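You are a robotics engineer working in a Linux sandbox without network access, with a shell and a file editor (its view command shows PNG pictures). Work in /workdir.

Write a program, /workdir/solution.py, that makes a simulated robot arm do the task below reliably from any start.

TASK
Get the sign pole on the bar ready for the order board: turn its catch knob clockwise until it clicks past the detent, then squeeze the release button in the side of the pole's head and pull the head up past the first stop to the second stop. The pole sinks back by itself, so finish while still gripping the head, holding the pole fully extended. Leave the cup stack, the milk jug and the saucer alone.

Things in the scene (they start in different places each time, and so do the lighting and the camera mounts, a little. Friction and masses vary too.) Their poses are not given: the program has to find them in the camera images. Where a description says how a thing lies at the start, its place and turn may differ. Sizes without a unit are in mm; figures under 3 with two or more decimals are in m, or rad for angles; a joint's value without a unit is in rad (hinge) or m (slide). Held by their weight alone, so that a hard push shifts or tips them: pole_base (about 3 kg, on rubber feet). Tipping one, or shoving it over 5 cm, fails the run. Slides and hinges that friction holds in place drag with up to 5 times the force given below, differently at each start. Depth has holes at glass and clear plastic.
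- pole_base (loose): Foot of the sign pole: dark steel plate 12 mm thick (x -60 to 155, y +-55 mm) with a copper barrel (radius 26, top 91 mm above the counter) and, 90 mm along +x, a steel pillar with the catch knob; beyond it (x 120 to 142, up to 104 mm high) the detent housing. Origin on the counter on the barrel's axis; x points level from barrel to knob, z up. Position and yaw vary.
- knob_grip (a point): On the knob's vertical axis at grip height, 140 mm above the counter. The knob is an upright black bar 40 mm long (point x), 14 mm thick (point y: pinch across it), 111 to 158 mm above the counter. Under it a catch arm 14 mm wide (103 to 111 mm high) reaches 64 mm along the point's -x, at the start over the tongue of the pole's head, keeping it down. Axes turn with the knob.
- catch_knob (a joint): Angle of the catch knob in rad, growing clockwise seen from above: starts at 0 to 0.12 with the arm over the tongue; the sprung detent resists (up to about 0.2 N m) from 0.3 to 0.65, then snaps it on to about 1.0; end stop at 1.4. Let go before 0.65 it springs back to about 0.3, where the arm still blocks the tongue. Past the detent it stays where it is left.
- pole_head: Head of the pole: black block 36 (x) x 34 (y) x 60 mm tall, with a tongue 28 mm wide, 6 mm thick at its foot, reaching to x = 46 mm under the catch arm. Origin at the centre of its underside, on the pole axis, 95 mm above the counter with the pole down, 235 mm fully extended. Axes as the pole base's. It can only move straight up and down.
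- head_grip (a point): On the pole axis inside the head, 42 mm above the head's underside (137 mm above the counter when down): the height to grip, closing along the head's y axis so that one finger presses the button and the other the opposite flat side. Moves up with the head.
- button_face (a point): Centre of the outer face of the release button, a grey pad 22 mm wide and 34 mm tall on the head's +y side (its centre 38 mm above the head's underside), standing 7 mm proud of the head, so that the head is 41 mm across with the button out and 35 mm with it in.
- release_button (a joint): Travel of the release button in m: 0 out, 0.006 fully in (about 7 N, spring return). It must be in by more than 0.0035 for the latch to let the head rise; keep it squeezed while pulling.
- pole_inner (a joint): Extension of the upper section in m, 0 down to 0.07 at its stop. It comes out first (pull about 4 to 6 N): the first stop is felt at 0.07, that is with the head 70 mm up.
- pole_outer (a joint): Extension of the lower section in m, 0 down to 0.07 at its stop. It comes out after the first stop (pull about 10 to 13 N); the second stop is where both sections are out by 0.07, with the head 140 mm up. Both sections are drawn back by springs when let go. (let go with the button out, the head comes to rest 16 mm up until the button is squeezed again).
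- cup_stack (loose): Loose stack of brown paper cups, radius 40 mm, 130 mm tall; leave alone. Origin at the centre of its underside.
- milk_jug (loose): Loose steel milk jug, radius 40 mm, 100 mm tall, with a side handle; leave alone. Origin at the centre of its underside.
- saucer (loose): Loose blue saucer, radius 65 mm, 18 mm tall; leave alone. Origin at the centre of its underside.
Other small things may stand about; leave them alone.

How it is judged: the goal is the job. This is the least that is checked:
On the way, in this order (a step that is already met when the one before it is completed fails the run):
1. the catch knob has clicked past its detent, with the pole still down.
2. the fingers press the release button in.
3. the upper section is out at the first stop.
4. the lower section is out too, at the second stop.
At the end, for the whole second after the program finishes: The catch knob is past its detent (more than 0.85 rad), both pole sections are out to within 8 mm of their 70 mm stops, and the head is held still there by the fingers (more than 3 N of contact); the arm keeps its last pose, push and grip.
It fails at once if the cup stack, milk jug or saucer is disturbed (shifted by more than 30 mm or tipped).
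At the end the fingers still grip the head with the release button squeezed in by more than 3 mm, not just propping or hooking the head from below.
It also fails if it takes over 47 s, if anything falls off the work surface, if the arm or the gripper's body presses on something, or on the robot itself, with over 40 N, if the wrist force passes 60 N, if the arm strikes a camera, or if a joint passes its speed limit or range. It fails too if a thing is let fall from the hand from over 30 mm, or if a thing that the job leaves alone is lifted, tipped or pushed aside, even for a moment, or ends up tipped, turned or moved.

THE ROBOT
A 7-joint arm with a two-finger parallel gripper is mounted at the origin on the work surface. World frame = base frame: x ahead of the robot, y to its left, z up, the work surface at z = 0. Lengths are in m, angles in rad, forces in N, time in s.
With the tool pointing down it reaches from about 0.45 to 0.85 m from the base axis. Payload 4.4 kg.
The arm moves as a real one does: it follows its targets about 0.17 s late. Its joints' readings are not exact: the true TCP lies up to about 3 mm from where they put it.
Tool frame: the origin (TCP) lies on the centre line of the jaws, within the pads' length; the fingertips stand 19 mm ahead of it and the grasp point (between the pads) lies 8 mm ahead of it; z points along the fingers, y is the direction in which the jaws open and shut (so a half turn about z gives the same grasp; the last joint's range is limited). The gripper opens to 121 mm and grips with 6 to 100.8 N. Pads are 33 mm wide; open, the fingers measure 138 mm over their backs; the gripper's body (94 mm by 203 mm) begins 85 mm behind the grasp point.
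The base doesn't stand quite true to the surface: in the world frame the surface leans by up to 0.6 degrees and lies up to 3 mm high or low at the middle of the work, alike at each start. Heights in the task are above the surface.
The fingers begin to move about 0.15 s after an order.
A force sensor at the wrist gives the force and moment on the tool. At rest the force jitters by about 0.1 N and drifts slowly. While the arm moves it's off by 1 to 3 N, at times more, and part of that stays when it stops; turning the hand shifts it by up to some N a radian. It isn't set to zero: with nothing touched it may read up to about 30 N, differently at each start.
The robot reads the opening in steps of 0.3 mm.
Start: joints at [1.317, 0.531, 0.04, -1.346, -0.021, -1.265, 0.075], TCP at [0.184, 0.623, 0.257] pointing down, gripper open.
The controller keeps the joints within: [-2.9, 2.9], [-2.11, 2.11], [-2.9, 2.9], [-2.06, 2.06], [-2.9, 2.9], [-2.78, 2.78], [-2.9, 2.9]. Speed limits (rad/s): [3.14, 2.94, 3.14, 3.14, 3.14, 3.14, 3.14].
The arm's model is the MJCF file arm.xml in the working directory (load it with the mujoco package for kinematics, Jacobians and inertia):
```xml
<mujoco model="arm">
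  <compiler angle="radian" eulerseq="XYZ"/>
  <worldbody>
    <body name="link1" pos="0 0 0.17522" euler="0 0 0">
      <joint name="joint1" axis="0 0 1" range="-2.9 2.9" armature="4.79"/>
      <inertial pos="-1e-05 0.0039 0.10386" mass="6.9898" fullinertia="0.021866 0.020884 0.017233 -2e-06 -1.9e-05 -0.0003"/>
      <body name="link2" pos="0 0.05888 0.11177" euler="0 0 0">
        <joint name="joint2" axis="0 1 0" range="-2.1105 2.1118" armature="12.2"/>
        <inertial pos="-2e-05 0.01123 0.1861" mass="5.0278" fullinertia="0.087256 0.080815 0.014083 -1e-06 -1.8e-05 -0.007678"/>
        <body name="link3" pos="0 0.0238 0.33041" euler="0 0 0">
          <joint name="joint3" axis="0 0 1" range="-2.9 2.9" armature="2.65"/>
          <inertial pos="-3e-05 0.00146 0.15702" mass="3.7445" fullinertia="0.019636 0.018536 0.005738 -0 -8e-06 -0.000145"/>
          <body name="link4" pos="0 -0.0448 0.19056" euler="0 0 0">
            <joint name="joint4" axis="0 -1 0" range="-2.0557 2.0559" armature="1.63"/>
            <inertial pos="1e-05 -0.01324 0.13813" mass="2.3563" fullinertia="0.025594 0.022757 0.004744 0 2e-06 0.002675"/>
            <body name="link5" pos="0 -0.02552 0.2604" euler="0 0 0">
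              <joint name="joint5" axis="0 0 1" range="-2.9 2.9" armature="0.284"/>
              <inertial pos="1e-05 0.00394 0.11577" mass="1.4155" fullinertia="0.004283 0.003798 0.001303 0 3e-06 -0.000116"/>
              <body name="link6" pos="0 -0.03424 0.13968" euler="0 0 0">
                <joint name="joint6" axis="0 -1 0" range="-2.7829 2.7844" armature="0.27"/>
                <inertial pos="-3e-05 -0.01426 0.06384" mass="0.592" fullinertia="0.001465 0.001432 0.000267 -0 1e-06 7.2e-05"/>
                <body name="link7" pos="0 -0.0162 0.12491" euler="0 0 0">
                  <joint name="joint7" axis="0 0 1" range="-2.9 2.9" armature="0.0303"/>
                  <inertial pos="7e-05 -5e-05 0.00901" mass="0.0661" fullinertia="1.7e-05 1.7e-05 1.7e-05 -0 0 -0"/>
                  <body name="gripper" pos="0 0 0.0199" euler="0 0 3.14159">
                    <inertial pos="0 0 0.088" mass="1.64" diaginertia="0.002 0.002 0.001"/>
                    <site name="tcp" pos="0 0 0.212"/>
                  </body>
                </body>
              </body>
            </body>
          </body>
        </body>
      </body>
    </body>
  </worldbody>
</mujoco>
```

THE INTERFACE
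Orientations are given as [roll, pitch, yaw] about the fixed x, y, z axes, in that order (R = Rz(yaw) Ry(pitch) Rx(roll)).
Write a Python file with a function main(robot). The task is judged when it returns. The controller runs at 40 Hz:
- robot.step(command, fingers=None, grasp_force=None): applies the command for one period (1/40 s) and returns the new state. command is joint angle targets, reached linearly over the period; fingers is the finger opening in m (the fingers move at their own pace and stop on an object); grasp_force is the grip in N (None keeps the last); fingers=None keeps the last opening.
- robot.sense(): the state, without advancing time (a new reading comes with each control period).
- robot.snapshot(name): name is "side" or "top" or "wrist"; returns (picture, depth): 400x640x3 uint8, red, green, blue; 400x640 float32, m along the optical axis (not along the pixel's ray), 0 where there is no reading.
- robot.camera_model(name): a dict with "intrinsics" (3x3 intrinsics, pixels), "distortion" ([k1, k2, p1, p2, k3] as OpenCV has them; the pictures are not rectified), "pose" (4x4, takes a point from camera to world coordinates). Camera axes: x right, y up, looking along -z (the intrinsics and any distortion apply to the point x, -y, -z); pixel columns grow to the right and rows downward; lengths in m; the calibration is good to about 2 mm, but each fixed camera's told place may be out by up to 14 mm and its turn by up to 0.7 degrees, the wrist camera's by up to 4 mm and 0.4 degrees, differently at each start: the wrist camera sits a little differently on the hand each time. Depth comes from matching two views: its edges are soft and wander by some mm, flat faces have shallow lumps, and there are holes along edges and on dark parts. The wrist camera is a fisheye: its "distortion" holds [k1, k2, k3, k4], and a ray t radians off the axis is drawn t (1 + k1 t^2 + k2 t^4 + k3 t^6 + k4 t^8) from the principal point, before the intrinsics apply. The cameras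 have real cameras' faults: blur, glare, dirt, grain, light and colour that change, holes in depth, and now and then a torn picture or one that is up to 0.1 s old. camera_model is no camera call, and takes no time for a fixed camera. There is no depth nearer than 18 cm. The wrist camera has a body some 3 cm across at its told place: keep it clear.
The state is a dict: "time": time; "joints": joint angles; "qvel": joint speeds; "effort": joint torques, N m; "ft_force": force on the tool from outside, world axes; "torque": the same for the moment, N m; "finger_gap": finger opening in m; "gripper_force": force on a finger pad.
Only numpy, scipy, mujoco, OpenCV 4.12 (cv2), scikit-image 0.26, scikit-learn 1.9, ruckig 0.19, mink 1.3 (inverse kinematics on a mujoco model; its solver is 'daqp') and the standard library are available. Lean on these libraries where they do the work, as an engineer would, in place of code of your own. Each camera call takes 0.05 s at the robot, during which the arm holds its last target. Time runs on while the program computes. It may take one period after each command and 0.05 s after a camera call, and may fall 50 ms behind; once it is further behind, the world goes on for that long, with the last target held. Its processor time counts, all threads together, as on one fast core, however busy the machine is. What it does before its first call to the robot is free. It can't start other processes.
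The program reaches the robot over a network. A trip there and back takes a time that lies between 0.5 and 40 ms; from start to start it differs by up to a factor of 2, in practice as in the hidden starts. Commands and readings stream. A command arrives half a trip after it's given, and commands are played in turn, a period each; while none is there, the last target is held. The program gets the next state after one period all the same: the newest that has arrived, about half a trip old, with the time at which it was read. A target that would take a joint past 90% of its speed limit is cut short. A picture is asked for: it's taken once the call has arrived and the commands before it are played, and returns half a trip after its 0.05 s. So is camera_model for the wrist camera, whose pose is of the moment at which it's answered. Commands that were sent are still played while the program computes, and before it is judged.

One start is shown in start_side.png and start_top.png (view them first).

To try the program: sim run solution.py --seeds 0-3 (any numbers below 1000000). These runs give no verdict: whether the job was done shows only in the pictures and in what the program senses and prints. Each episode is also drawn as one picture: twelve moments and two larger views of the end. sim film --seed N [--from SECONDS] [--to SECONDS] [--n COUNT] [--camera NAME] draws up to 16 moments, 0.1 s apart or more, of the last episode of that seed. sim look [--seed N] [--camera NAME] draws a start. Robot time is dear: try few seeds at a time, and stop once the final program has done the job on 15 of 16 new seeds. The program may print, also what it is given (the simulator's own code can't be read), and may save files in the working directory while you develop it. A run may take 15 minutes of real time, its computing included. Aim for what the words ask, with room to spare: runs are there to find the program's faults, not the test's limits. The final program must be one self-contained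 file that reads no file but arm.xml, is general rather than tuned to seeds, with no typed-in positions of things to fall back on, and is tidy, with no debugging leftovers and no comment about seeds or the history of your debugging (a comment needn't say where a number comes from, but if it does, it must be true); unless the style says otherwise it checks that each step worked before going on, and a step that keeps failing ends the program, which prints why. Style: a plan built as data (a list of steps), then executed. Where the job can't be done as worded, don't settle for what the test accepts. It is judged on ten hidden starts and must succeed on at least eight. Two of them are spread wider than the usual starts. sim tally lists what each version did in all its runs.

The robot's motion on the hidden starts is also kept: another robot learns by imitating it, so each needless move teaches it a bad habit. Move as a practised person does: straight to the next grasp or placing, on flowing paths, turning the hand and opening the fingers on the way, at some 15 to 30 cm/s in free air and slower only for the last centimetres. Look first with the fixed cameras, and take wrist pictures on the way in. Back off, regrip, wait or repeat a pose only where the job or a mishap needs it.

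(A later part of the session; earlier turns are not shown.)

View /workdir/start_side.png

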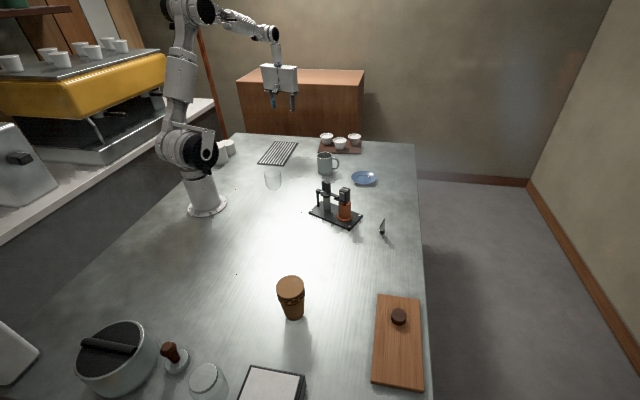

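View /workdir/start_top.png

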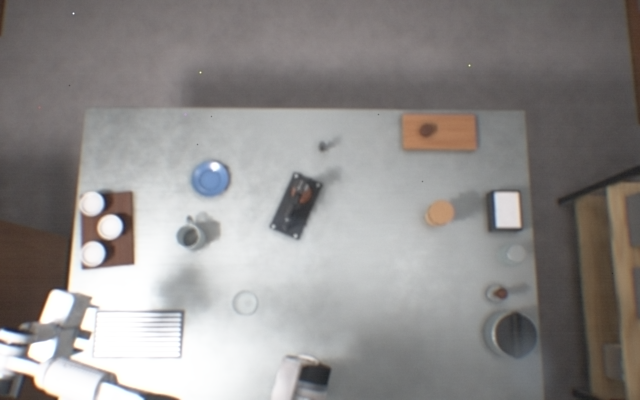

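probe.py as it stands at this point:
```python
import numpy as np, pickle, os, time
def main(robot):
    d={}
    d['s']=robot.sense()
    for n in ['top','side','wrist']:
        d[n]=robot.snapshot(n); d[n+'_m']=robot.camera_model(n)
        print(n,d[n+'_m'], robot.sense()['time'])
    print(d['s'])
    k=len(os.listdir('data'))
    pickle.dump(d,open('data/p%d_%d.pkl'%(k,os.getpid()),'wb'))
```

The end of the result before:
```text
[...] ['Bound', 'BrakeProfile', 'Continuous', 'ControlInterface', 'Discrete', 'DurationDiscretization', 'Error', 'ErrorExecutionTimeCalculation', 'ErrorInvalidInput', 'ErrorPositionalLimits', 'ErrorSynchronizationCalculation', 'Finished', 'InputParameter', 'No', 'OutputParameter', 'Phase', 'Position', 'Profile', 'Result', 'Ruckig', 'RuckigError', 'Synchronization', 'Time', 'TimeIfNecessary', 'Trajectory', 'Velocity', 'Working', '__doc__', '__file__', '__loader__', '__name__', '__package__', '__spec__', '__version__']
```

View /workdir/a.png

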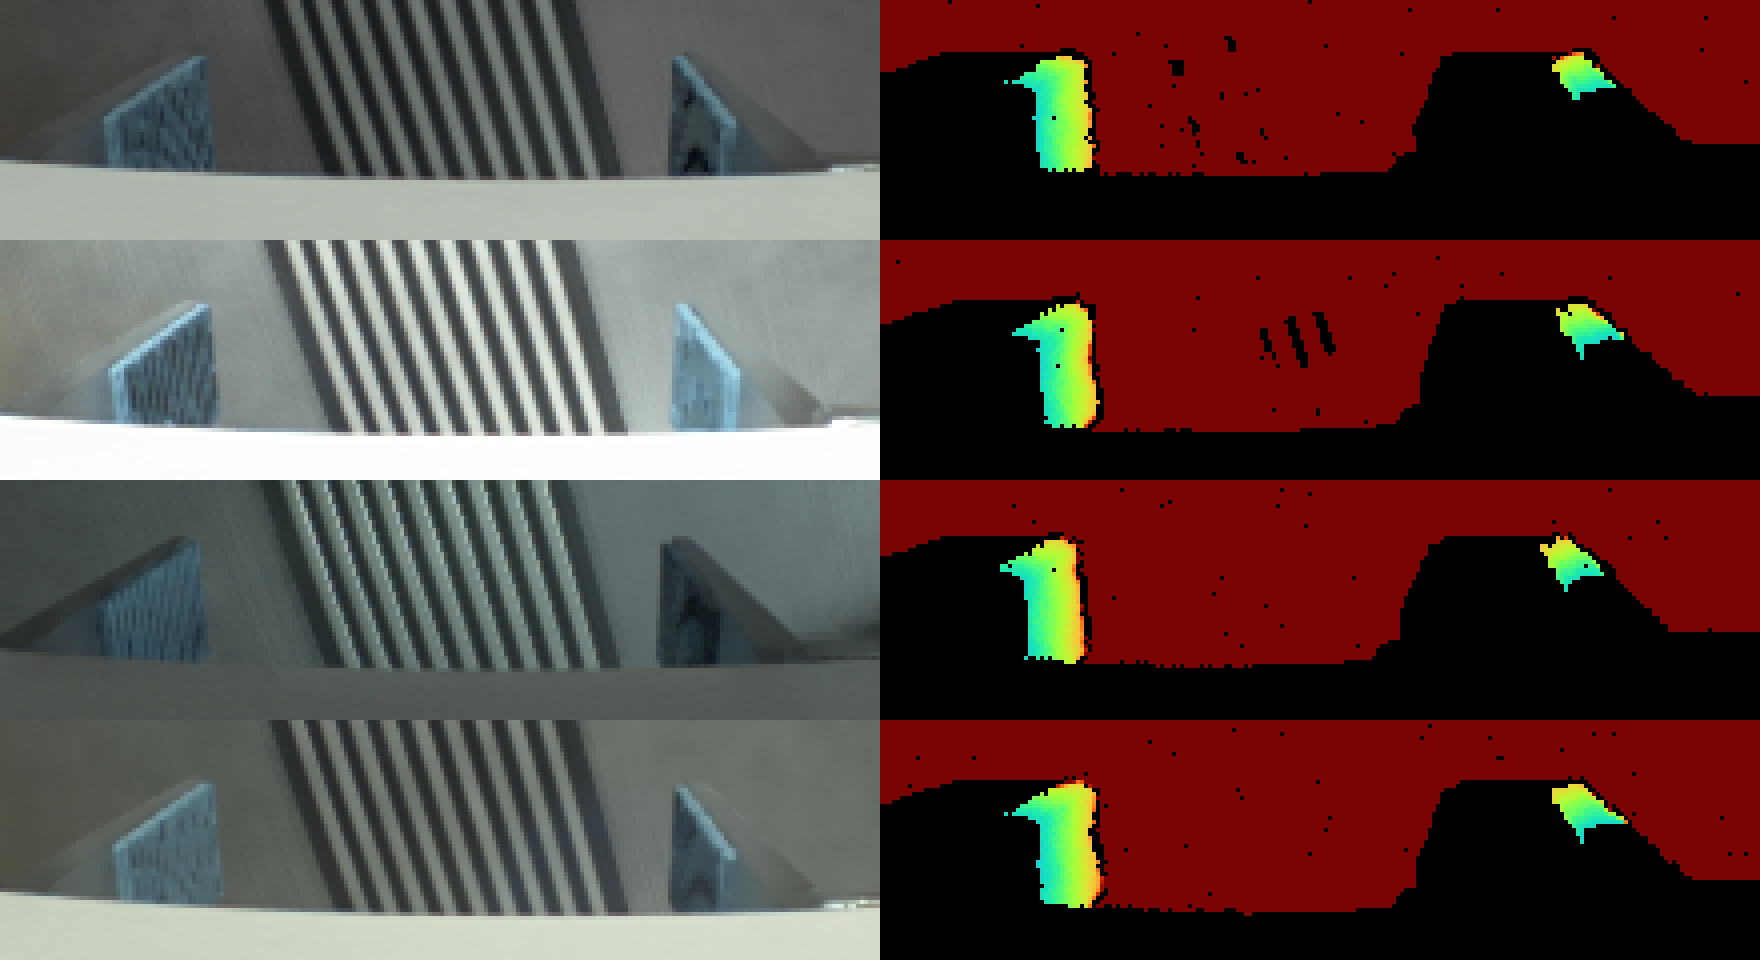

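```bash
cd /workdir; cat > c1.py <<'E'
import pickle,glob,numpy as np,cv2,time
from scipy import ndimage
np.set_printoptions(precision=4,suppress=True)
def cloud(dep,m):
    K=m['intrinsics'];T=m['pose']
    v,u=np.nonzero(dep);z=dep[v,u]
    P=np.stack([(u-K[0,2])/K[0,0]*z,-(v-K[1,2])/K[1,1]*z,-z],-1)
    return P@T[:3,:3].T+T[:3,3]
def level(P):
    r=np.hypot(P[:,0],P[:,1]);P=P[(r>.3)&(r<.95)&(P[:,0]>0)&(np.abs(P[:,2]-.08)<.16)]
    S=P[::7];A=np.c_[S[:,:2],np.ones(len(S))];c=np.array([0,0,np.median(S[:,2])])
    for t in(.03,.015,.008,.008):
        k=np.abs(S[:,2]-A@c)<t;c=np.linalg.lstsq(A[k],S[k,2],rcond=None)[0]
    P[:,2]-=P[:,:2]@c[:2]+c[2];print(c)
    return P
rows=[]
for f in sorted(glob.glob('data/p*.pkl')):
    d=pickle.load(open(f,'rb'));r=[]
    for n in['top','side']:
        P=level(cloud(d[n][1],d[n+'_m']))
        H=np.full((200,400),-1.);i=(P[:,0]/.005).astype(int);j=((P[:,1]+1)/.005).astype(int)
        np.maximum.at(H,(i,j),P[:,2])
        h=cv2.applyColorMap(np.clip((H+.02)/.2*255,0,255).astype('u1'),cv2.COLORMAP_TURBO);h[H<-.5]=0
        r.append(cv2.resize(h[70:180,110:290],None,fx=4,fy=4,interpolation=0))
    rows.append(np.hstack(r))
cv2.imwrite('a.png',np.vstack(rows))
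E
python c1.py
```

View /workdir/a.png

```text
[-0.0054 -0.0041  0.0137]
[-0.0008 -0.0088 -0.0086]
[-0.0052  0.0051  0.0003]
[-0.0136  0.008   0.009 ]
[-0.0081  0.0141 -0.0066]
[-0.0086  0.0005  0.0001]
[0.0017 0.0061 0.0061]
[ 0.0051  0.0082 -0.0031]
```

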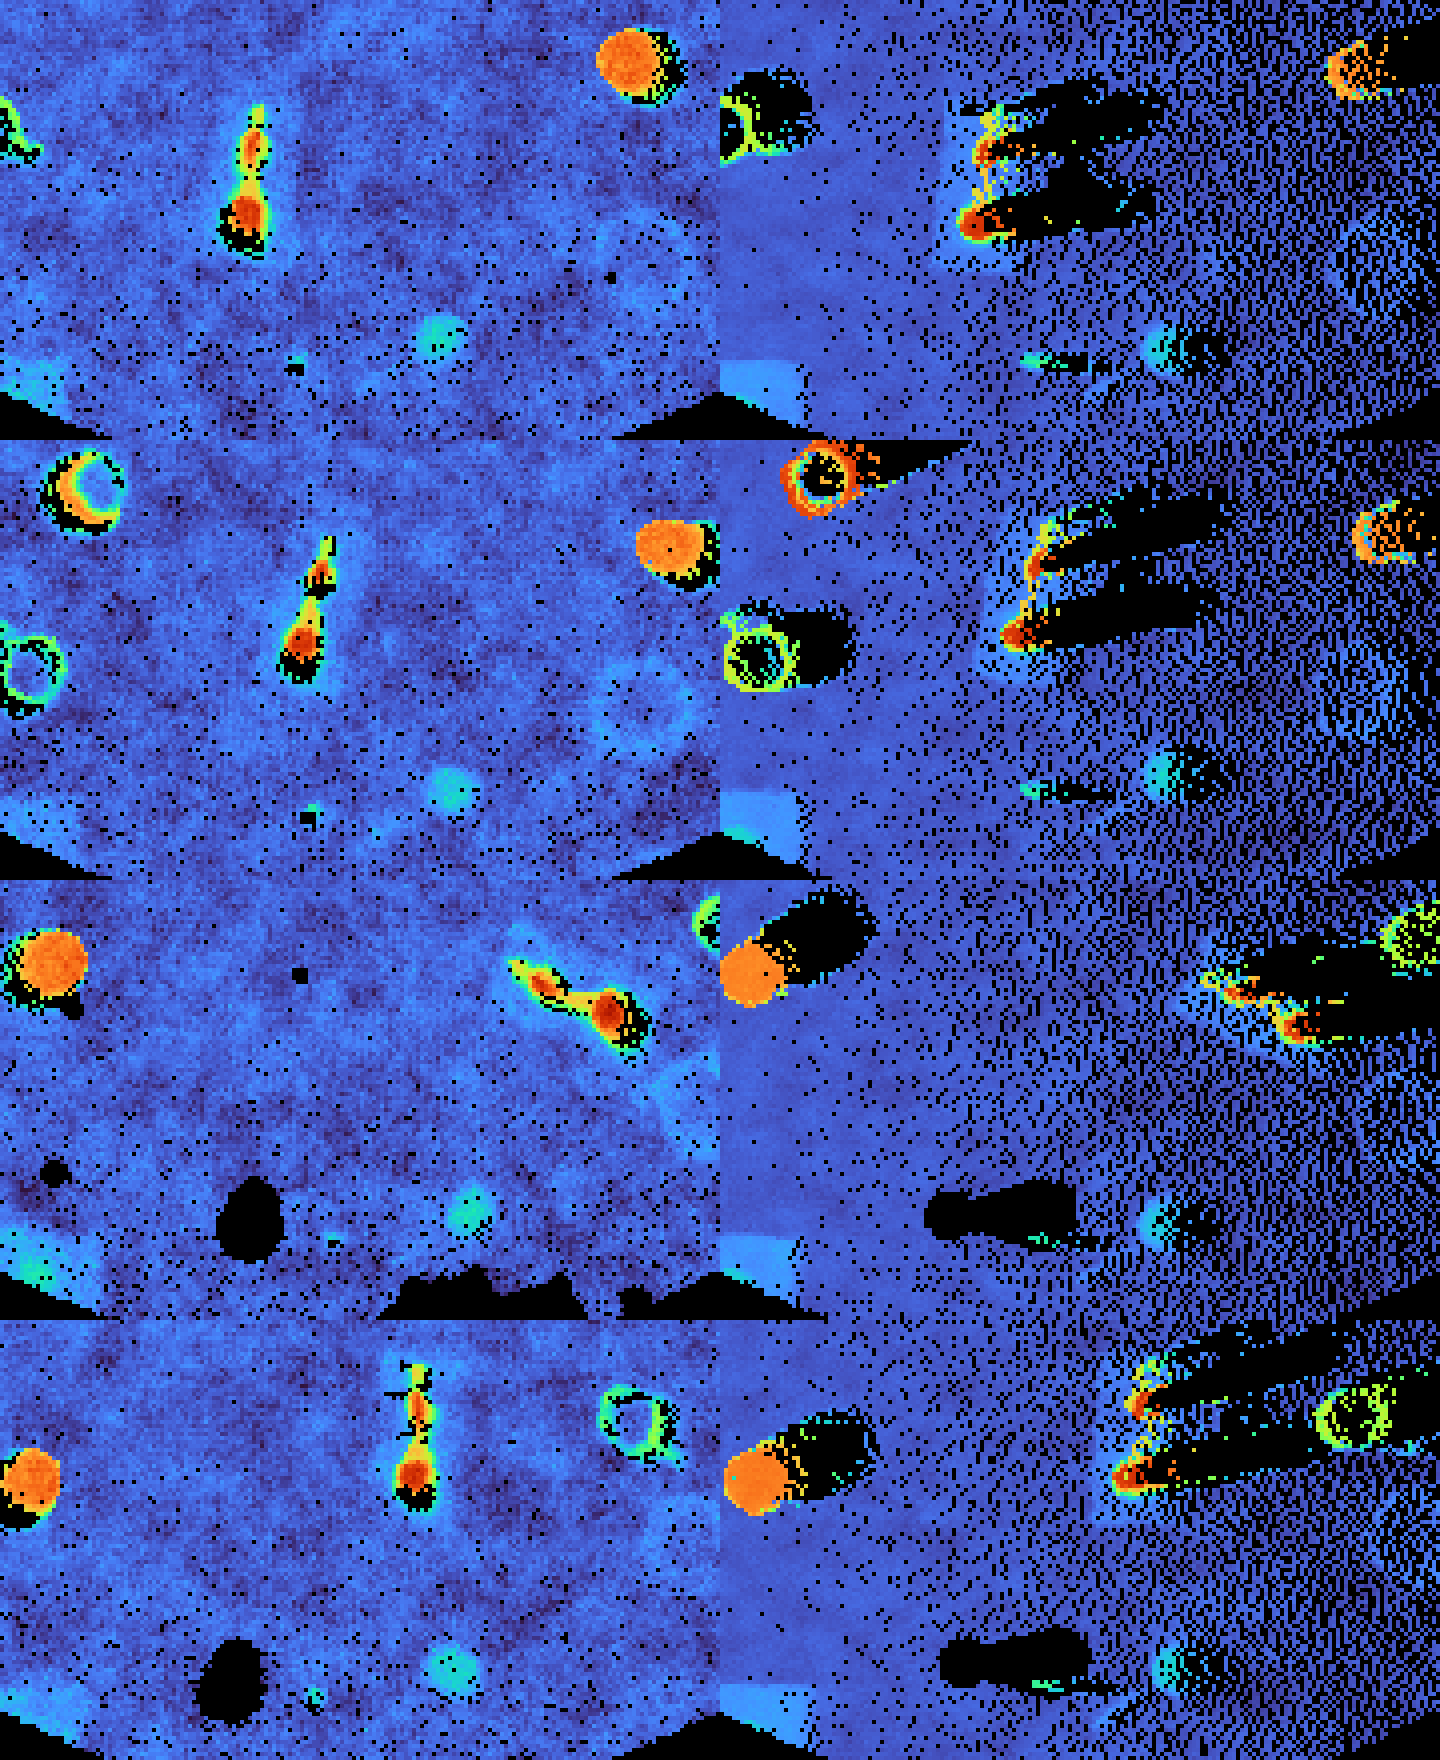

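```bash
cd /workdir; cat > base.py <<'E'
import numpy as np, cv2, mujoco, mink, ruckig, time, pickle, os
from scipy.spatial.transform import Rotation
from scipy.interpolate import BSpline
DT=1/40
def wrap(a): return (a+np.pi)%(2*np.pi)-np.pi
def rotz(a):
    c,s=np.cos(a),np.sin(a);return np.array([[c,-s,0],[s,c,0],[0,0,1.]])
BOXES=np.array([[-60,155,-55,55,0,12],[-22,22,-22,22,12,91],[-18,18,-17,17,95,155],[-11,11,17,24,116,150],[18,46,-14,14,95,101],[26,110,-7,7,103,111],[70,110,-7,7,111,158],[78,102,-12,12,12,103],[120,142,-8,8,12,104]])/1e3
CELL=.006;HALF=28
YAWS=np.arange(72)*np.pi/36
def templates():
    g=np.arange(-HALF,HALF+1)*CELL;X,Y=np.meshgrid(g,g,indexing='ij');T=[];W=[]
    for a in YAWS:
        x=X*np.cos(a)+Y*np.sin(a);y=-X*np.sin(a)+Y*np.cos(a);h=np.zeros_like(x)
        for b in BOXES: h=np.maximum(h,b[5]*((x>b[0]-.002)&(x<b[1]+.002)&(y>b[2]-.002)&(y<b[3]+.002)))
        W.append((h>0).ravel());T.append(cv2.GaussianBlur(h,(0,0),.6).ravel()*W[-1])
    return np.float32(T).T,np.float32(W).T
TT,TW=templates()
def cloud(dep,m):
    K=m['intrinsics'];T=m['pose']
    v,u=np.nonzero(dep);z=dep[v,u]
    P=np.stack([(u-K[0,2])/K[0,0]*z,-(v-K[1,2])/K[1,1]*z,-z],-1)
    return P@T[:3,:3].T+T[:3,3]
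def level(P):
    r=np.hypot(P[:,0],P[:,1]);P=P[(r>.25)&(r<.98)&(P[:,0]>0)&(np.abs(P[:,2]-.08)<.14)]
    S=P[::7];A=np.c_[S[:,:2],np.ones(len(S))];c=np.array([0,0,np.median(S[:,2])])
    for t in(.03,.015,.008,.008):
        k=np.abs(S[:,2]-A@c)<t;c=np.linalg.lstsq(A[k],S[k,2],rcond=None)[0]
    P[:,2]-=P[:,:2]@c[:2]+c[2]
    return P
def match(P):
    n=int(1/CELL)+HALF+1
    H=np.zeros((2*n,2*n),np.float32);ij=np.rint(P[:,:2]/CELL).astype(int)+n
    np.maximum.at(H,(ij[:,0],ij[:,1]),P[:,2].astype('f4'))
    c=np.argwhere((H>.125)&(H<.18))
    pat=np.lib.stride_tricks.sliding_window_view(H,(2*HALF+1,)*2)[c[:,0]-HALF,c[:,1]-HALF].reshape(len(c),-1)
    S=(2*pat@TT-(pat*pat)@TW)/(TT*TT).sum(0)
    return (c-n)*CELL,S
def tool_R(yaw): return rotz(yaw)@np.diag([1,-1,-1.])
class Arm:
    def __init__(s,robot):
        s.robot=robot;s.model=mujoco.MjModel.from_xml_path('arm.xml');s.data=mujoco.MjData(s.model)
        s.cfg=mink.Configuration(s.model);s.task=mink.FrameTask('tcp','site',1.,.5);s.post=mink.PostureTask(s.model,[0,0,1e-2,0,0,0,0])
        s.state=robot.sense();s.cfg.update(s.state['joints']);s.post.set_target(s.state['joints']);s.goal=s.pose();s.log=[]
    def fk(s,q):
        s.data.qpos[:]=q;mujoco.mj_kinematics(s.model,s.data);T=np.eye(4);T[:3,:3]=s.data.site_xmat[0].reshape(3,3);T[:3,3]=s.data.site_xpos[0];return T
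    def pose(s):
        T=s.fk(s.state['joints']);return np.r_[T[:3,3],np.arctan2(T[1,0],T[0,0])]
    def send(s,p,fingers=None,force=None):
        s.task.set_target(mink.SE3.from_rotation_and_translation(mink.SO3.from_matrix(tool_R(p[3])),p[:3]))
        for _ in range(2): s.cfg.integrate_inplace(mink.solve_ik(s.cfg,[s.task,s.post],DT,'daqp',damping=1e-6),DT)
        s.goal=np.array(p);s.state=s.robot.step(s.cfg.q,fingers,force);s.log.append(dict(s.state,goal=s.goal,pose=s.pose()))
    def line(s,p,v,fingers=None,cyl=False,a=.8):
        p0=s.goal.copy();L=max(np.linalg.norm((p-p0)*[1,1,1,.2]),1e-4)
        i=ruckig.InputParameter(1);i.target_position=[L];i.max_velocity=[v];i.max_acceleration=[a];i.max_jerk=[4.];tr=ruckig.Trajectory(1);ruckig.Ruckig(1).calculate(i,tr)
        for t in np.arange(DT,tr.duration+DT,DT):
            u=tr.at_time(min(t,tr.duration))[0][0]/L;q=p0+u*(p-p0)
            if cyl: q[:2]*=((1-u)*np.hypot(*p0[:2])+u*np.hypot(*p[:2]))/np.hypot(*q[:2])
            s.send(q,fingers)
    def wait(s,t,f=None,F=None):
        for _ in range(round(t/DT)): s.send(s.goal,f,F)
E
cat > c2.py <<'E'
from base import *
import glob
for f in sorted(glob.glob('data/p*.pkl')):
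    d=pickle.load(open(f,'rb'))
    for n in['top','side']:
        t=time.time();c,S=match(level(cloud(d[n][1],d[n+'_m'])));t=time.time()-t
        i,j=np.unravel_index(S.argmax(),S.shape);far=np.linalg.norm(c-c[i],axis=1)
        print(n,len(c),c[i],np.degrees(YAWS[j]),S.max().round(2),'flip',S[far<.15][:,(j+36+np.arange(-4,5))%72].max().round(2),'other',S[far>.15].max().round(2),round(t,3))
E
OMP_NUM_THREADS=1 python c2.py
```

```text
top 167 [ 0.618 -0.138] 175.0 0.84 flip 0.65 other 0.41 0.069
side 114 [ 0.63  -0.126] 175.0 0.68 flip 0.45 other 0.35 0.038
top 167 [ 0.6   -0.072] 165.00000000000003 0.81 flip 0.61 other 0.5 0.044
side 205 [ 0.594 -0.072] 170.0 0.65 flip 0.47 other 0.33 0.034
top 188 [0.516 0.312] 244.99999999999997 0.79 flip 0.58 other 0.39 0.033
side 170 [0.534 0.282] 244.99999999999997 0.56 flip 0.5 other 0.37 0.032
top 151 [0.546 0.072] 180.0 0.85 flip 0.58 other 0.52 0.036
side 191 [0.546 0.066] 175.0 0.57 flip 0.45 other 0.34 0.036
```

```bash
cd /workdir; mkdir -p d2; cat base.py > probe.py; cat >> probe.py <<'E'
def main(robot):
    arm=Arm(robot);D={}
    for n in['top','side']: D[n]=robot.snapshot(n);D[n+'_m']=robot.camera_model(n)
    c,S=match(level(cloud(D['top'][1],D['top_m'])));i,j=np.unravel_index(S.argmax(),S.shape)
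    xy,yaw=c[i],YAWS[j];print(xy,yaw,S.max());D['coarse']=np.r_[xy,yaw]
    k=xy+rotz(yaw)[:2,0]*.09;hy=wrap(yaw+np.pi);D['w']=[]
    for z in(.25,.215):
        arm.line(np.r_[k,z,hy],.3,cyl=True);arm.wait(.4)
        for _ in range(2): D['w'].append((robot.snapshot('wrist'),robot.camera_model('wrist'),arm.fk(robot.sense()['joints'])))
    arm.wait(1.2,.0,20)
    D['w'].append((robot.snapshot('wrist'),robot.camera_model('wrist'),arm.fk(robot.sense()['joints'])))
    D['log']=arm.log
    pickle.dump(D,open('d2/%.3f_%.3f.pkl'%tuple(xy),'wb'))
E
sim run probe.py --seeds 2,4,5; cat > v2.py <<'E'
import pickle,glob,numpy as np,cv2
rows=[]
for f in sorted(glob.glob('d2/*.pkl')):
    d=pickle.load(open(f,'rb'));r=[]
    for k in (0,2):
        (im,dep),m,T=d['w'][k]
        h=cv2.applyColorMap(np.clip((dep-.2)/.3*255,0,255).astype('u1'),cv2.COLORMAP_TURBO);h[dep==0]=0
        r+=[im[100:250,240:390,::-1],h[100:250,240:390]]
    rows.append(cv2.resize(np.hstack(r),None,fx=3,fy=3,interpolation=0))
cv2.imwrite('a.png',np.vstack(rows))
E
python v2.py
```

View /workdir/a.png

```text
seed 2: ran (7.25 s)
  peaks (forces smoothed over 0.04 s; joint_speed as a share of its limit): {'wrist_N': 1.37, 'joint_speed': 0.2}
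  printed:
    [0.546 0.072] 3.141592653589793 0.84884006
seed 4: ran (7.77 s)
  peaks (forces smoothed over 0.04 s; joint_speed as a share of its limit): {'wrist_N': 1.19, 'joint_speed': 0.18}
  printed:
    [ 0.618 -0.072] 2.530727415391778 0.8634989
seed 5: ran (6.95 s)
  peaks (forces smoothed over 0.04 s; joint_speed as a share of its limit): {'wrist_N': 1.19, 'joint_speed': 0.17}
  printed:
    [0.522 0.192] 2.705260340591211 0.7560403
seed 2 drawn, picture: /workdir/pics/film_7_2.png
seed 4 drawn, picture: /workdir/pics/film_7_4.png
seed 5 drawn, picture: /workdir/pics/film_7_5.png
3 run
```

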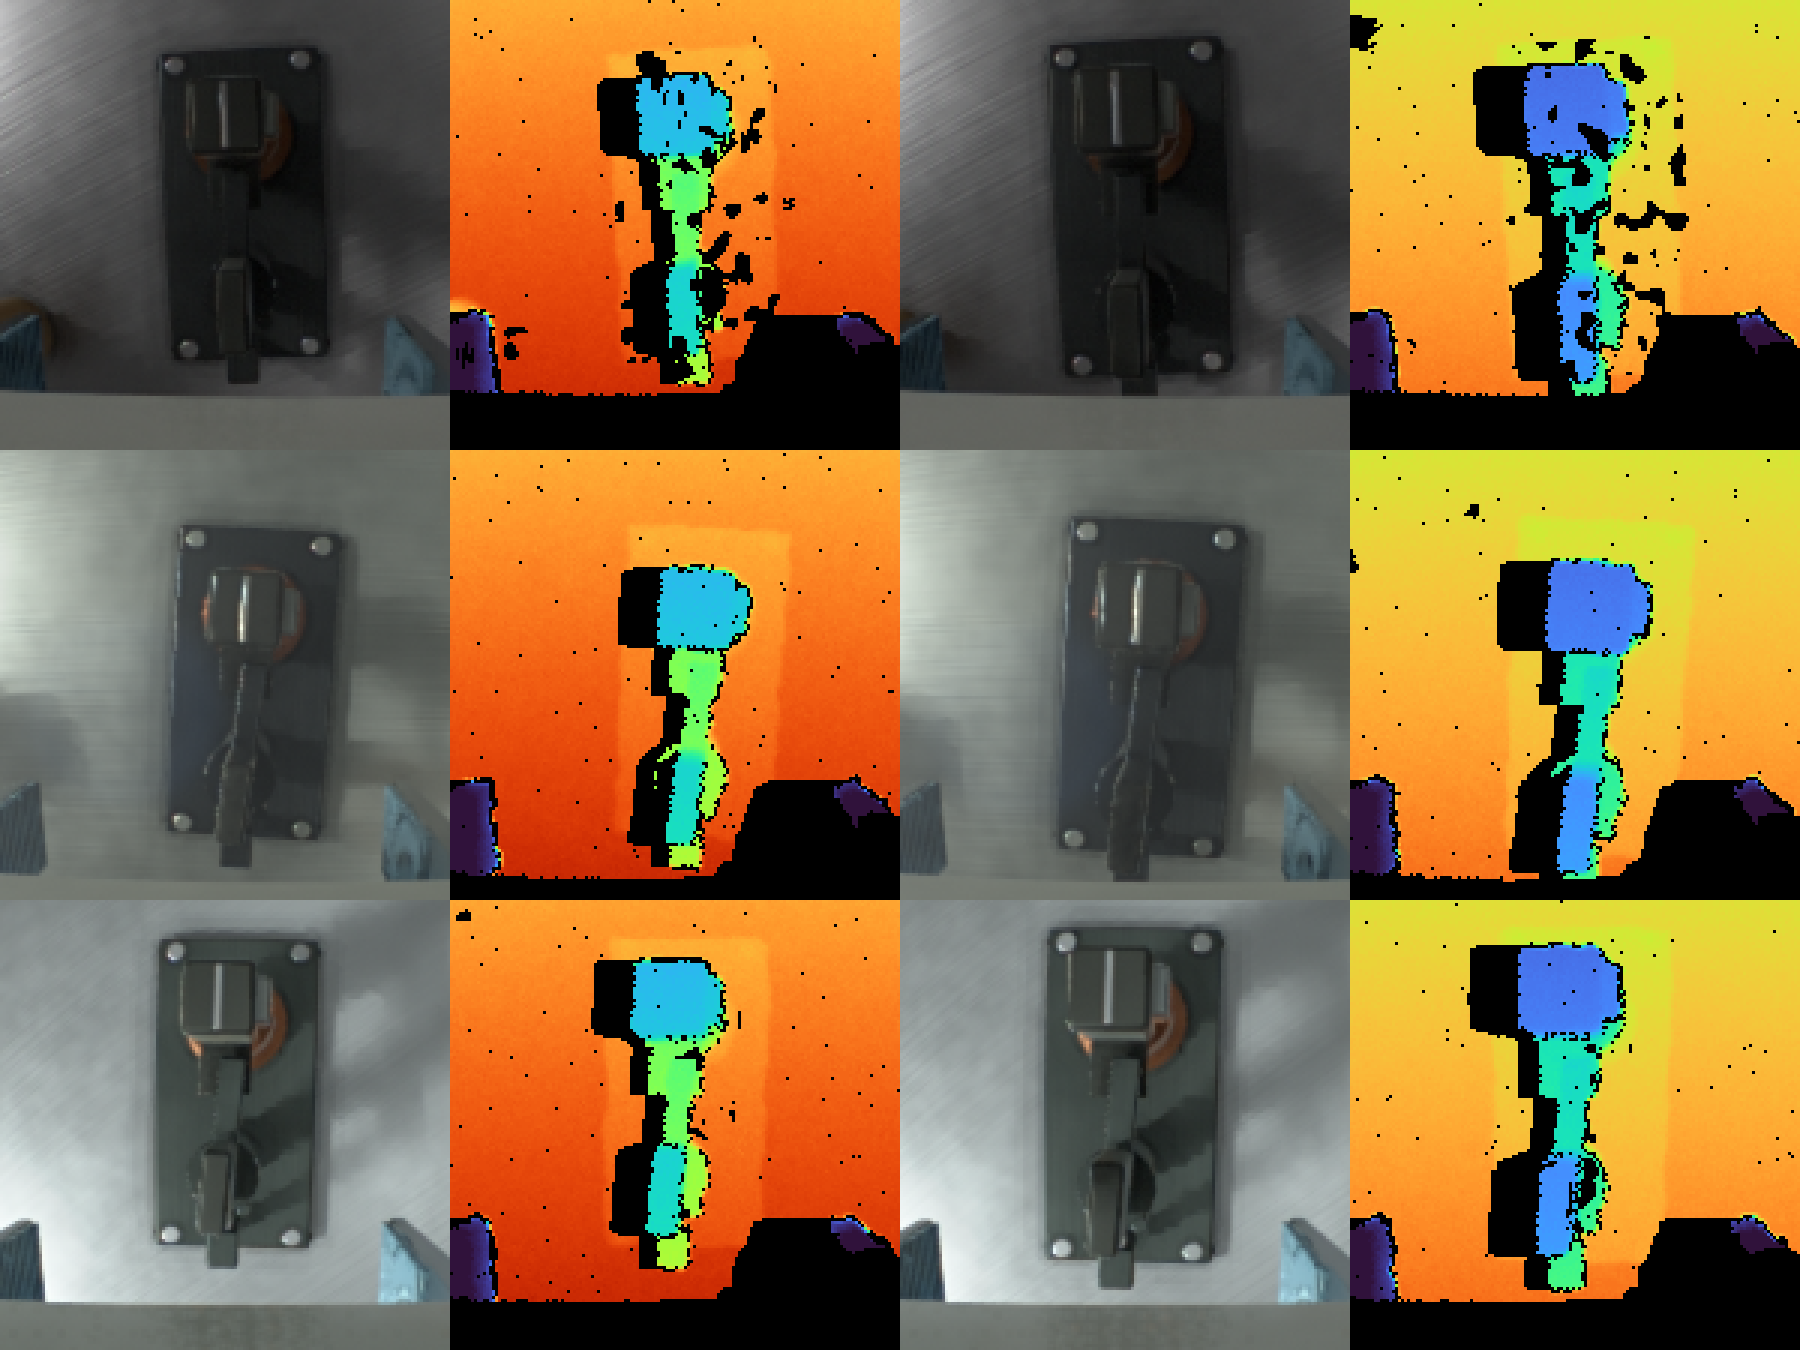

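```bash
cd /workdir; cat > f1.py <<'E'
from base import *
import glob
from scipy.optimize import least_squares
np.set_printoptions(precision=4,suppress=True,linewidth=160)
def rays(m):
    v,u=np.mgrid[:400,:640];p=np.stack([u,v],-1).reshape(-1,1,2).astype('f8')
    return cv2.fisheye.undistortPoints(p,m['intrinsics'],m['distortion']).reshape(400,640,2)
def proj(P,m):
    T=m['pose'];c=(P-T[:3,3])@T[:3,:3]*[1,-1,-1]
    return cv2.fisheye.distortPoints((c[:,:2]/c[:,2:]).reshape(-1,1,2),m['intrinsics'],m['distortion']).reshape(-1,2)
def sdf(P,B):
    c=(B[:,0::2]+B[:,1::2])/2;h=(B[:,1::2]-B[:,0::2])/2
    d=np.abs(P[:,None]-c)-h
    return (np.linalg.norm(np.maximum(d,0),axis=2)+np.minimum(d.max(2),0)).min(1)
FIX=np.array([[-18,18,-17,17,95,155],[-11,11,17,24,116,150],[18,46,-14,14,95,101],[120,142,-7,7,12,104]])/1e3
KN=np.array([[-64,20,-7,7,103,111],[-20,20,-7,7,111,158]])/1e3
def cyl(P,x,r,z0,z1):
    d=np.stack([np.hypot(P[:,0]-x,P[:,1])-r,np.abs(P[:,2]-(z0+z1)/2)-(z1-z0)/2],1)
    return np.linalg.norm(np.maximum(d,0),axis=1)+np.minimum(d.max(1),0)
def res(p,P):
    Q=(P-p[:3])@rotz(p[3]);K=(Q-[.09,0,0])@rotz(-p[4])
    return np.min([sdf(Q,FIX),sdf(K,KN),cyl(Q,0,.026,0,.091),cyl(Q,.09,.022,.09,.102)],0)
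if __name__=='__main__':
  rows=[];rows2=[]
  for f in sorted(glob.glob('d2/*.pkl')):
    d=pickle.load(open(f,'rb'));r=[];r2=[];R=rays(d['w'][0][1])
    for k in range(4):
        (im,dep),m,T=d['w'][k];ok=dep>0;z=dep[ok]
        P=np.stack([R[ok][:,0]*z,-R[ok][:,1]*z,-z],1)@m['pose'][:3,:3].T+m['pose'][:3,3]
        c=d['coarse'];mid=c[:2]+rotz(c[2])[:2,0]*.045
        P=P[np.linalg.norm(P[:,:2]-mid,axis=1)<.3]
        Q=(P-np.r_[c[:2],0])@rotz(c[2]);inb=(np.abs(Q[:,0]-.045)<.14)&(np.abs(Q[:,1])<.085)
        S=P[~inb];A=np.c_[S[:,:2]-c[:2],np.ones(len(S))];pl=np.zeros(3)
        for t in(.015,.006,.003):
            kk=np.abs(S[:,2]-A@pl)<t;pl=np.linalg.lstsq(A[kk],S[kk,2],rcond=None)[0]
        n=np.r_[-pl[:2],1];L=Rotation.align_vectors([n/np.linalg.norm(n)],[[0,0,1]])[0].as_matrix();o=np.r_[c[:2],pl[2]]
        P=(P[inb]-o)@L;P=P[(P[:,2]>.06)&(P[:,2]<.17)]
        t=time.time();s=least_squares(res,[0,0,0,c[2],.06],args=(P,),loss='soft_l1',f_scale=.001,x_scale=[1,1,1,10,20]);p=s.x
        W=lambda X:(X@rotz(p[3]).T+p[:3])@L.T+o
        print(f,k,pl,p,W(np.array([[0,0,.137],[.09,0,.14]])).ravel(),len(P),np.median(abs(s.fun)).round(4),round(time.time()-t,3))
        if k%2==0:
            g=np.clip(im[100:250,270:370,::-1]*(110/im[100:250,270:370].mean()),0,255).astype('u1');v=cv2.resize(g,None,fx=6,fy=6,interpolation=cv2.INTER_CUBIC)
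            for b,kn in[(b,0) for b in np.r_[FIX,BOXES[:1]]]+[(b,1) for b in KN]:
                C=np.array([[b[0],b[2],b[5]],[b[1],b[2],b[5]],[b[1],b[3],b[5]],[b[0],b[3],b[5]],[b[0],b[2],b[5]]]);X=np.vstack([np.linspace(C[i],C[i+1],8) for i in range(4)])
                if kn:X=X@rotz(-p[4]).T+[.09,0,0]
                for u in (proj(W(X),m)-[270,100]+.5)*6-.5: cv2.circle(v,tuple(np.rint(u).astype(int)),1,(0,255,0),-1)
            r.append(v)
            Q=(P-p[:3])@rotz(p[3]);v=np.zeros((300,700,3),'u1')
            col=cv2.applyColorMap(np.clip((Q[:,2]-.08)/.08*255,0,255).astype('u1')[:,None],cv2.COLORMAP_TURBO)[:,0]
            for q,cc in zip(Q,col):cv2.circle(v,(int(q[0]*3600+130),int(150-q[1]*3600)),2,cc.tolist(),-1)
            for b in np.r_[FIX,BOXES[6:7]]:cv2.rectangle(v,(int(b[0]*3600+130),int(150-b[2]*3600)),(int(b[1]*3600+130),int(150-b[3]*3600)),(255,255,255))
            r2.append(v)
    rows.append(r[0]);rows2.append(np.hstack(r2))
  cv2.imwrite('a.png',np.hstack(rows));cv2.imwrite('b.png',np.vstack(rows2))
  L=d['log']
  for l in L[-50:-10:2]:print(l['time'],l['finger_gap'])
  for l in L[:130:5]:print(l['time'],l['ft_force']-L[0]['ft_force'],l['pose']-l['goal'],abs(l['qvel']).max().round(4))
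E
OMP_NUM_THREADS=1 python f1.py
```

View /workdir/a.png

View /workdir/b.png

```text
d2/0.522_0.192.pkl 0 [-0.0041 -0.003  -0.0016] [ 0.0014 -0.0023  0.0003  2.7468  0.0176] [0.524  0.1901 0.1357 0.4409 0.2247 0.1389] 1398 0.0006 0.106
d2/0.522_0.192.pkl 1 [-0.0041 -0.0028 -0.0016] [ 0.0016 -0.0022  0.0003  2.748   0.0211] [0.5241 0.1902 0.1357 0.441  0.2247 0.1389] 1549 0.0006 0.074
d2/0.522_0.192.pkl 2 [-0.0044 -0.0028 -0.0016] [ 0.0015 -0.0018  0.0003  2.7532  0.0106] [0.5241 0.1906 0.1357 0.4408 0.2247 0.139 ] 1801 0.0006 0.071
d2/0.522_0.192.pkl 3 [-0.0046 -0.0027 -0.0016] [ 0.0013 -0.0019  0.0002  2.7521 -0.0003] [0.5239 0.1904 0.1357 0.4407 0.2246 0.1389] 2004 0.0006 0.095
d2/0.546_0.072.pkl 0 [-0.0057 -0.0049  0.0004] [-0.0177 -0.0105 -0.0001  3.0778  0.0703] [0.5291 0.0621 0.1374 0.4393 0.0679 0.1409] 1608 0.0006 0.238
d2/0.546_0.072.pkl 1 [-0.0057 -0.005   0.0004] [-0.0179 -0.0107 -0.0002  3.078   0.0652] [0.5289 0.062  0.1374 0.4391 0.0677 0.1409] 1636 0.0006 0.163
d2/0.546_0.072.pkl 2 [-0.0056 -0.0048  0.0003] [-0.0175 -0.0101 -0.0002  3.0817  0.0665] [0.5293 0.0625 0.1373 0.4395 0.0679 0.1407] 2015 0.0006 0.216
d2/0.546_0.072.pkl 3 [-0.0057 -0.0047  0.0003] [-0.0174 -0.0104 -0.0001  3.0831  0.0719] [0.5293 0.0622 0.1373 0.4395 0.0675 0.1408] 1992 0.0006 0.19
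d2/0.618_-0.072.pkl 0 [-0.0073  0.0007 -0.0043] [ 0.01   -0.0046  0.0003  2.513   0.0706] [ 0.629  -0.0767  0.133   0.5562 -0.0238  0.1366] 1697 0.0006 0.107
d2/0.618_-0.072.pkl 1 [-0.0073  0.0008 -0.0042] [ 0.01   -0.0044  0.0003  2.5153  0.0758] [ 0.629  -0.0765  0.133   0.5561 -0.0238  0.1366] 1712 0.0006 0.119
d2/0.618_-0.072.pkl 2 [-0.0075  0.001  -0.0042] [ 0.0101 -0.0046  0.0003  2.5104  0.0716] [ 0.6291 -0.0767  0.133   0.5565 -0.0236  0.1366] 2097 0.0005 0.189
d2/0.618_-0.072.pkl 3 [-0.0074  0.001  -0.0042] [ 0.0103 -0.0042  0.0004  2.5128  0.0855] [ 0.6293 -0.0764  0.1331  0.5565 -0.0234  0.1367] 2166 0.0006 0.178
5.05 0.120978
5.2333 0.120978
5.2833 0.120978
5.3333 0.120978
5.3833 0.120406
5.4333 0.11554400000000001
5.4833 0.108394
5.5333 0.10067200000000001
5.5833 0.092378
5.6333 0.08437
5.6833 0.076076
5.7333 0.06778200000000001
5.7833 0.059488
5.8333 0.051194
5.8833 0.043186
5.9333 0.034892
5.9833 0.026598
6.0333 0.018304
6.0833 0.01001
6.1333 0.003718
0.1417 [0. 0. 0.] [-0.  0.  0.  0.] 0.0017
0.2667 [ 0.0024  0.0329 -0.0676] [-0.0013  0.0007  0.      0.0051] 0.0013
0.3917 [-1.0567  0.3087 -0.103 ] [-0.0073  0.0042  0.0001  0.0273] 0.0505
0.5167 [-0.6417  1.0107 -0.2383] [-0.0166  0.0093 -0.0001  0.0615] 0.1468
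0.6417 [-0.7655 -0.0637  0.3829] [-0.0256  0.0148  0.0001  0.094 ] 0.252
0.7667 [-1.3289  1.7282  0.3766] [-0.0306  0.0188  0.0004  0.1103] 0.3156
0.8917 [ 1.0783  1.5136 -0.0894] [-0.0325  0.0216  0.0006  0.1146] 0.3483
1.0167 [-0.2859  1.4179 -1.0053] [-0.0335  0.0243  0.0006  0.1155] 0.3756
1.1417 [-0.5607  1.6536  0.3681] [-0.0343  0.0272  0.0007  0.1157] 0.4011
1.2667 [-0.1927  0.5159 -0.4602] [-0.0348  0.0304  0.0007  0.1157] 0.4282
1.3917 [ 0.5276  1.9496 -2.6179] [-0.035   0.0338  0.0007  0.1157] 0.4545
1.5167 [-0.0046  0.1468 -1.8372] [-0.0346  0.0372  0.0007  0.1157] 0.4802
1.6417 [-0.6322  0.1217  0.6832] [-0.0336  0.0407  0.0007  0.1157] 0.5046
1.7667 [ 1.2159 -0.2822 -0.6974] [-0.0319  0.0441  0.0007  0.1157] 0.5255
1.8917 [ 2.2016  1.734  -0.0399] [-0.0296  0.0471  0.0007  0.1157] 0.5443
2.0167 [-1.2347  1.4941  0.9079] [-0.0266  0.0496  0.0007  0.1156] 0.5576
2.1417 [-0.3906  3.9367  0.3278] [-0.023   0.0515  0.0007  0.1155] 0.5666
2.2667 [ 0.2271  0.8069 -0.5386] [-0.0191  0.0526  0.0007  0.1154] 0.57
2.3917 [ 0.7831  0.8594 -1.073 ] [-0.0149  0.0529  0.0007  0.1153] 0.5672
2.5167 [0.4976 0.3893 0.7289] [-0.0107  0.0523  0.0007  0.1152] 0.5601
2.6417 [0.3951 1.0316 2.0264] [-0.0066  0.051   0.0007  0.1151] 0.547
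2.7667 [-0.0558  1.0135  1.2592] [-0.0028  0.049   0.0007  0.115 ] 0.5288
2.8917 [0.6432 2.69   1.0781] [0.0006 0.0465 0.0007 0.1149] 0.5066
3.0167 [ 0.2104  1.9119 -1.2938] [0.0034 0.0422 0.0007 0.111 ] 0.4807
3.1417 [0.4288 2.3706 1.0476] [0.0046 0.0324 0.0007 0.0913] 0.4182
3.2667 [ 1.6261  0.5476 -0.2456] [0.0035 0.0188 0.0006 0.0575] 0.2977
```

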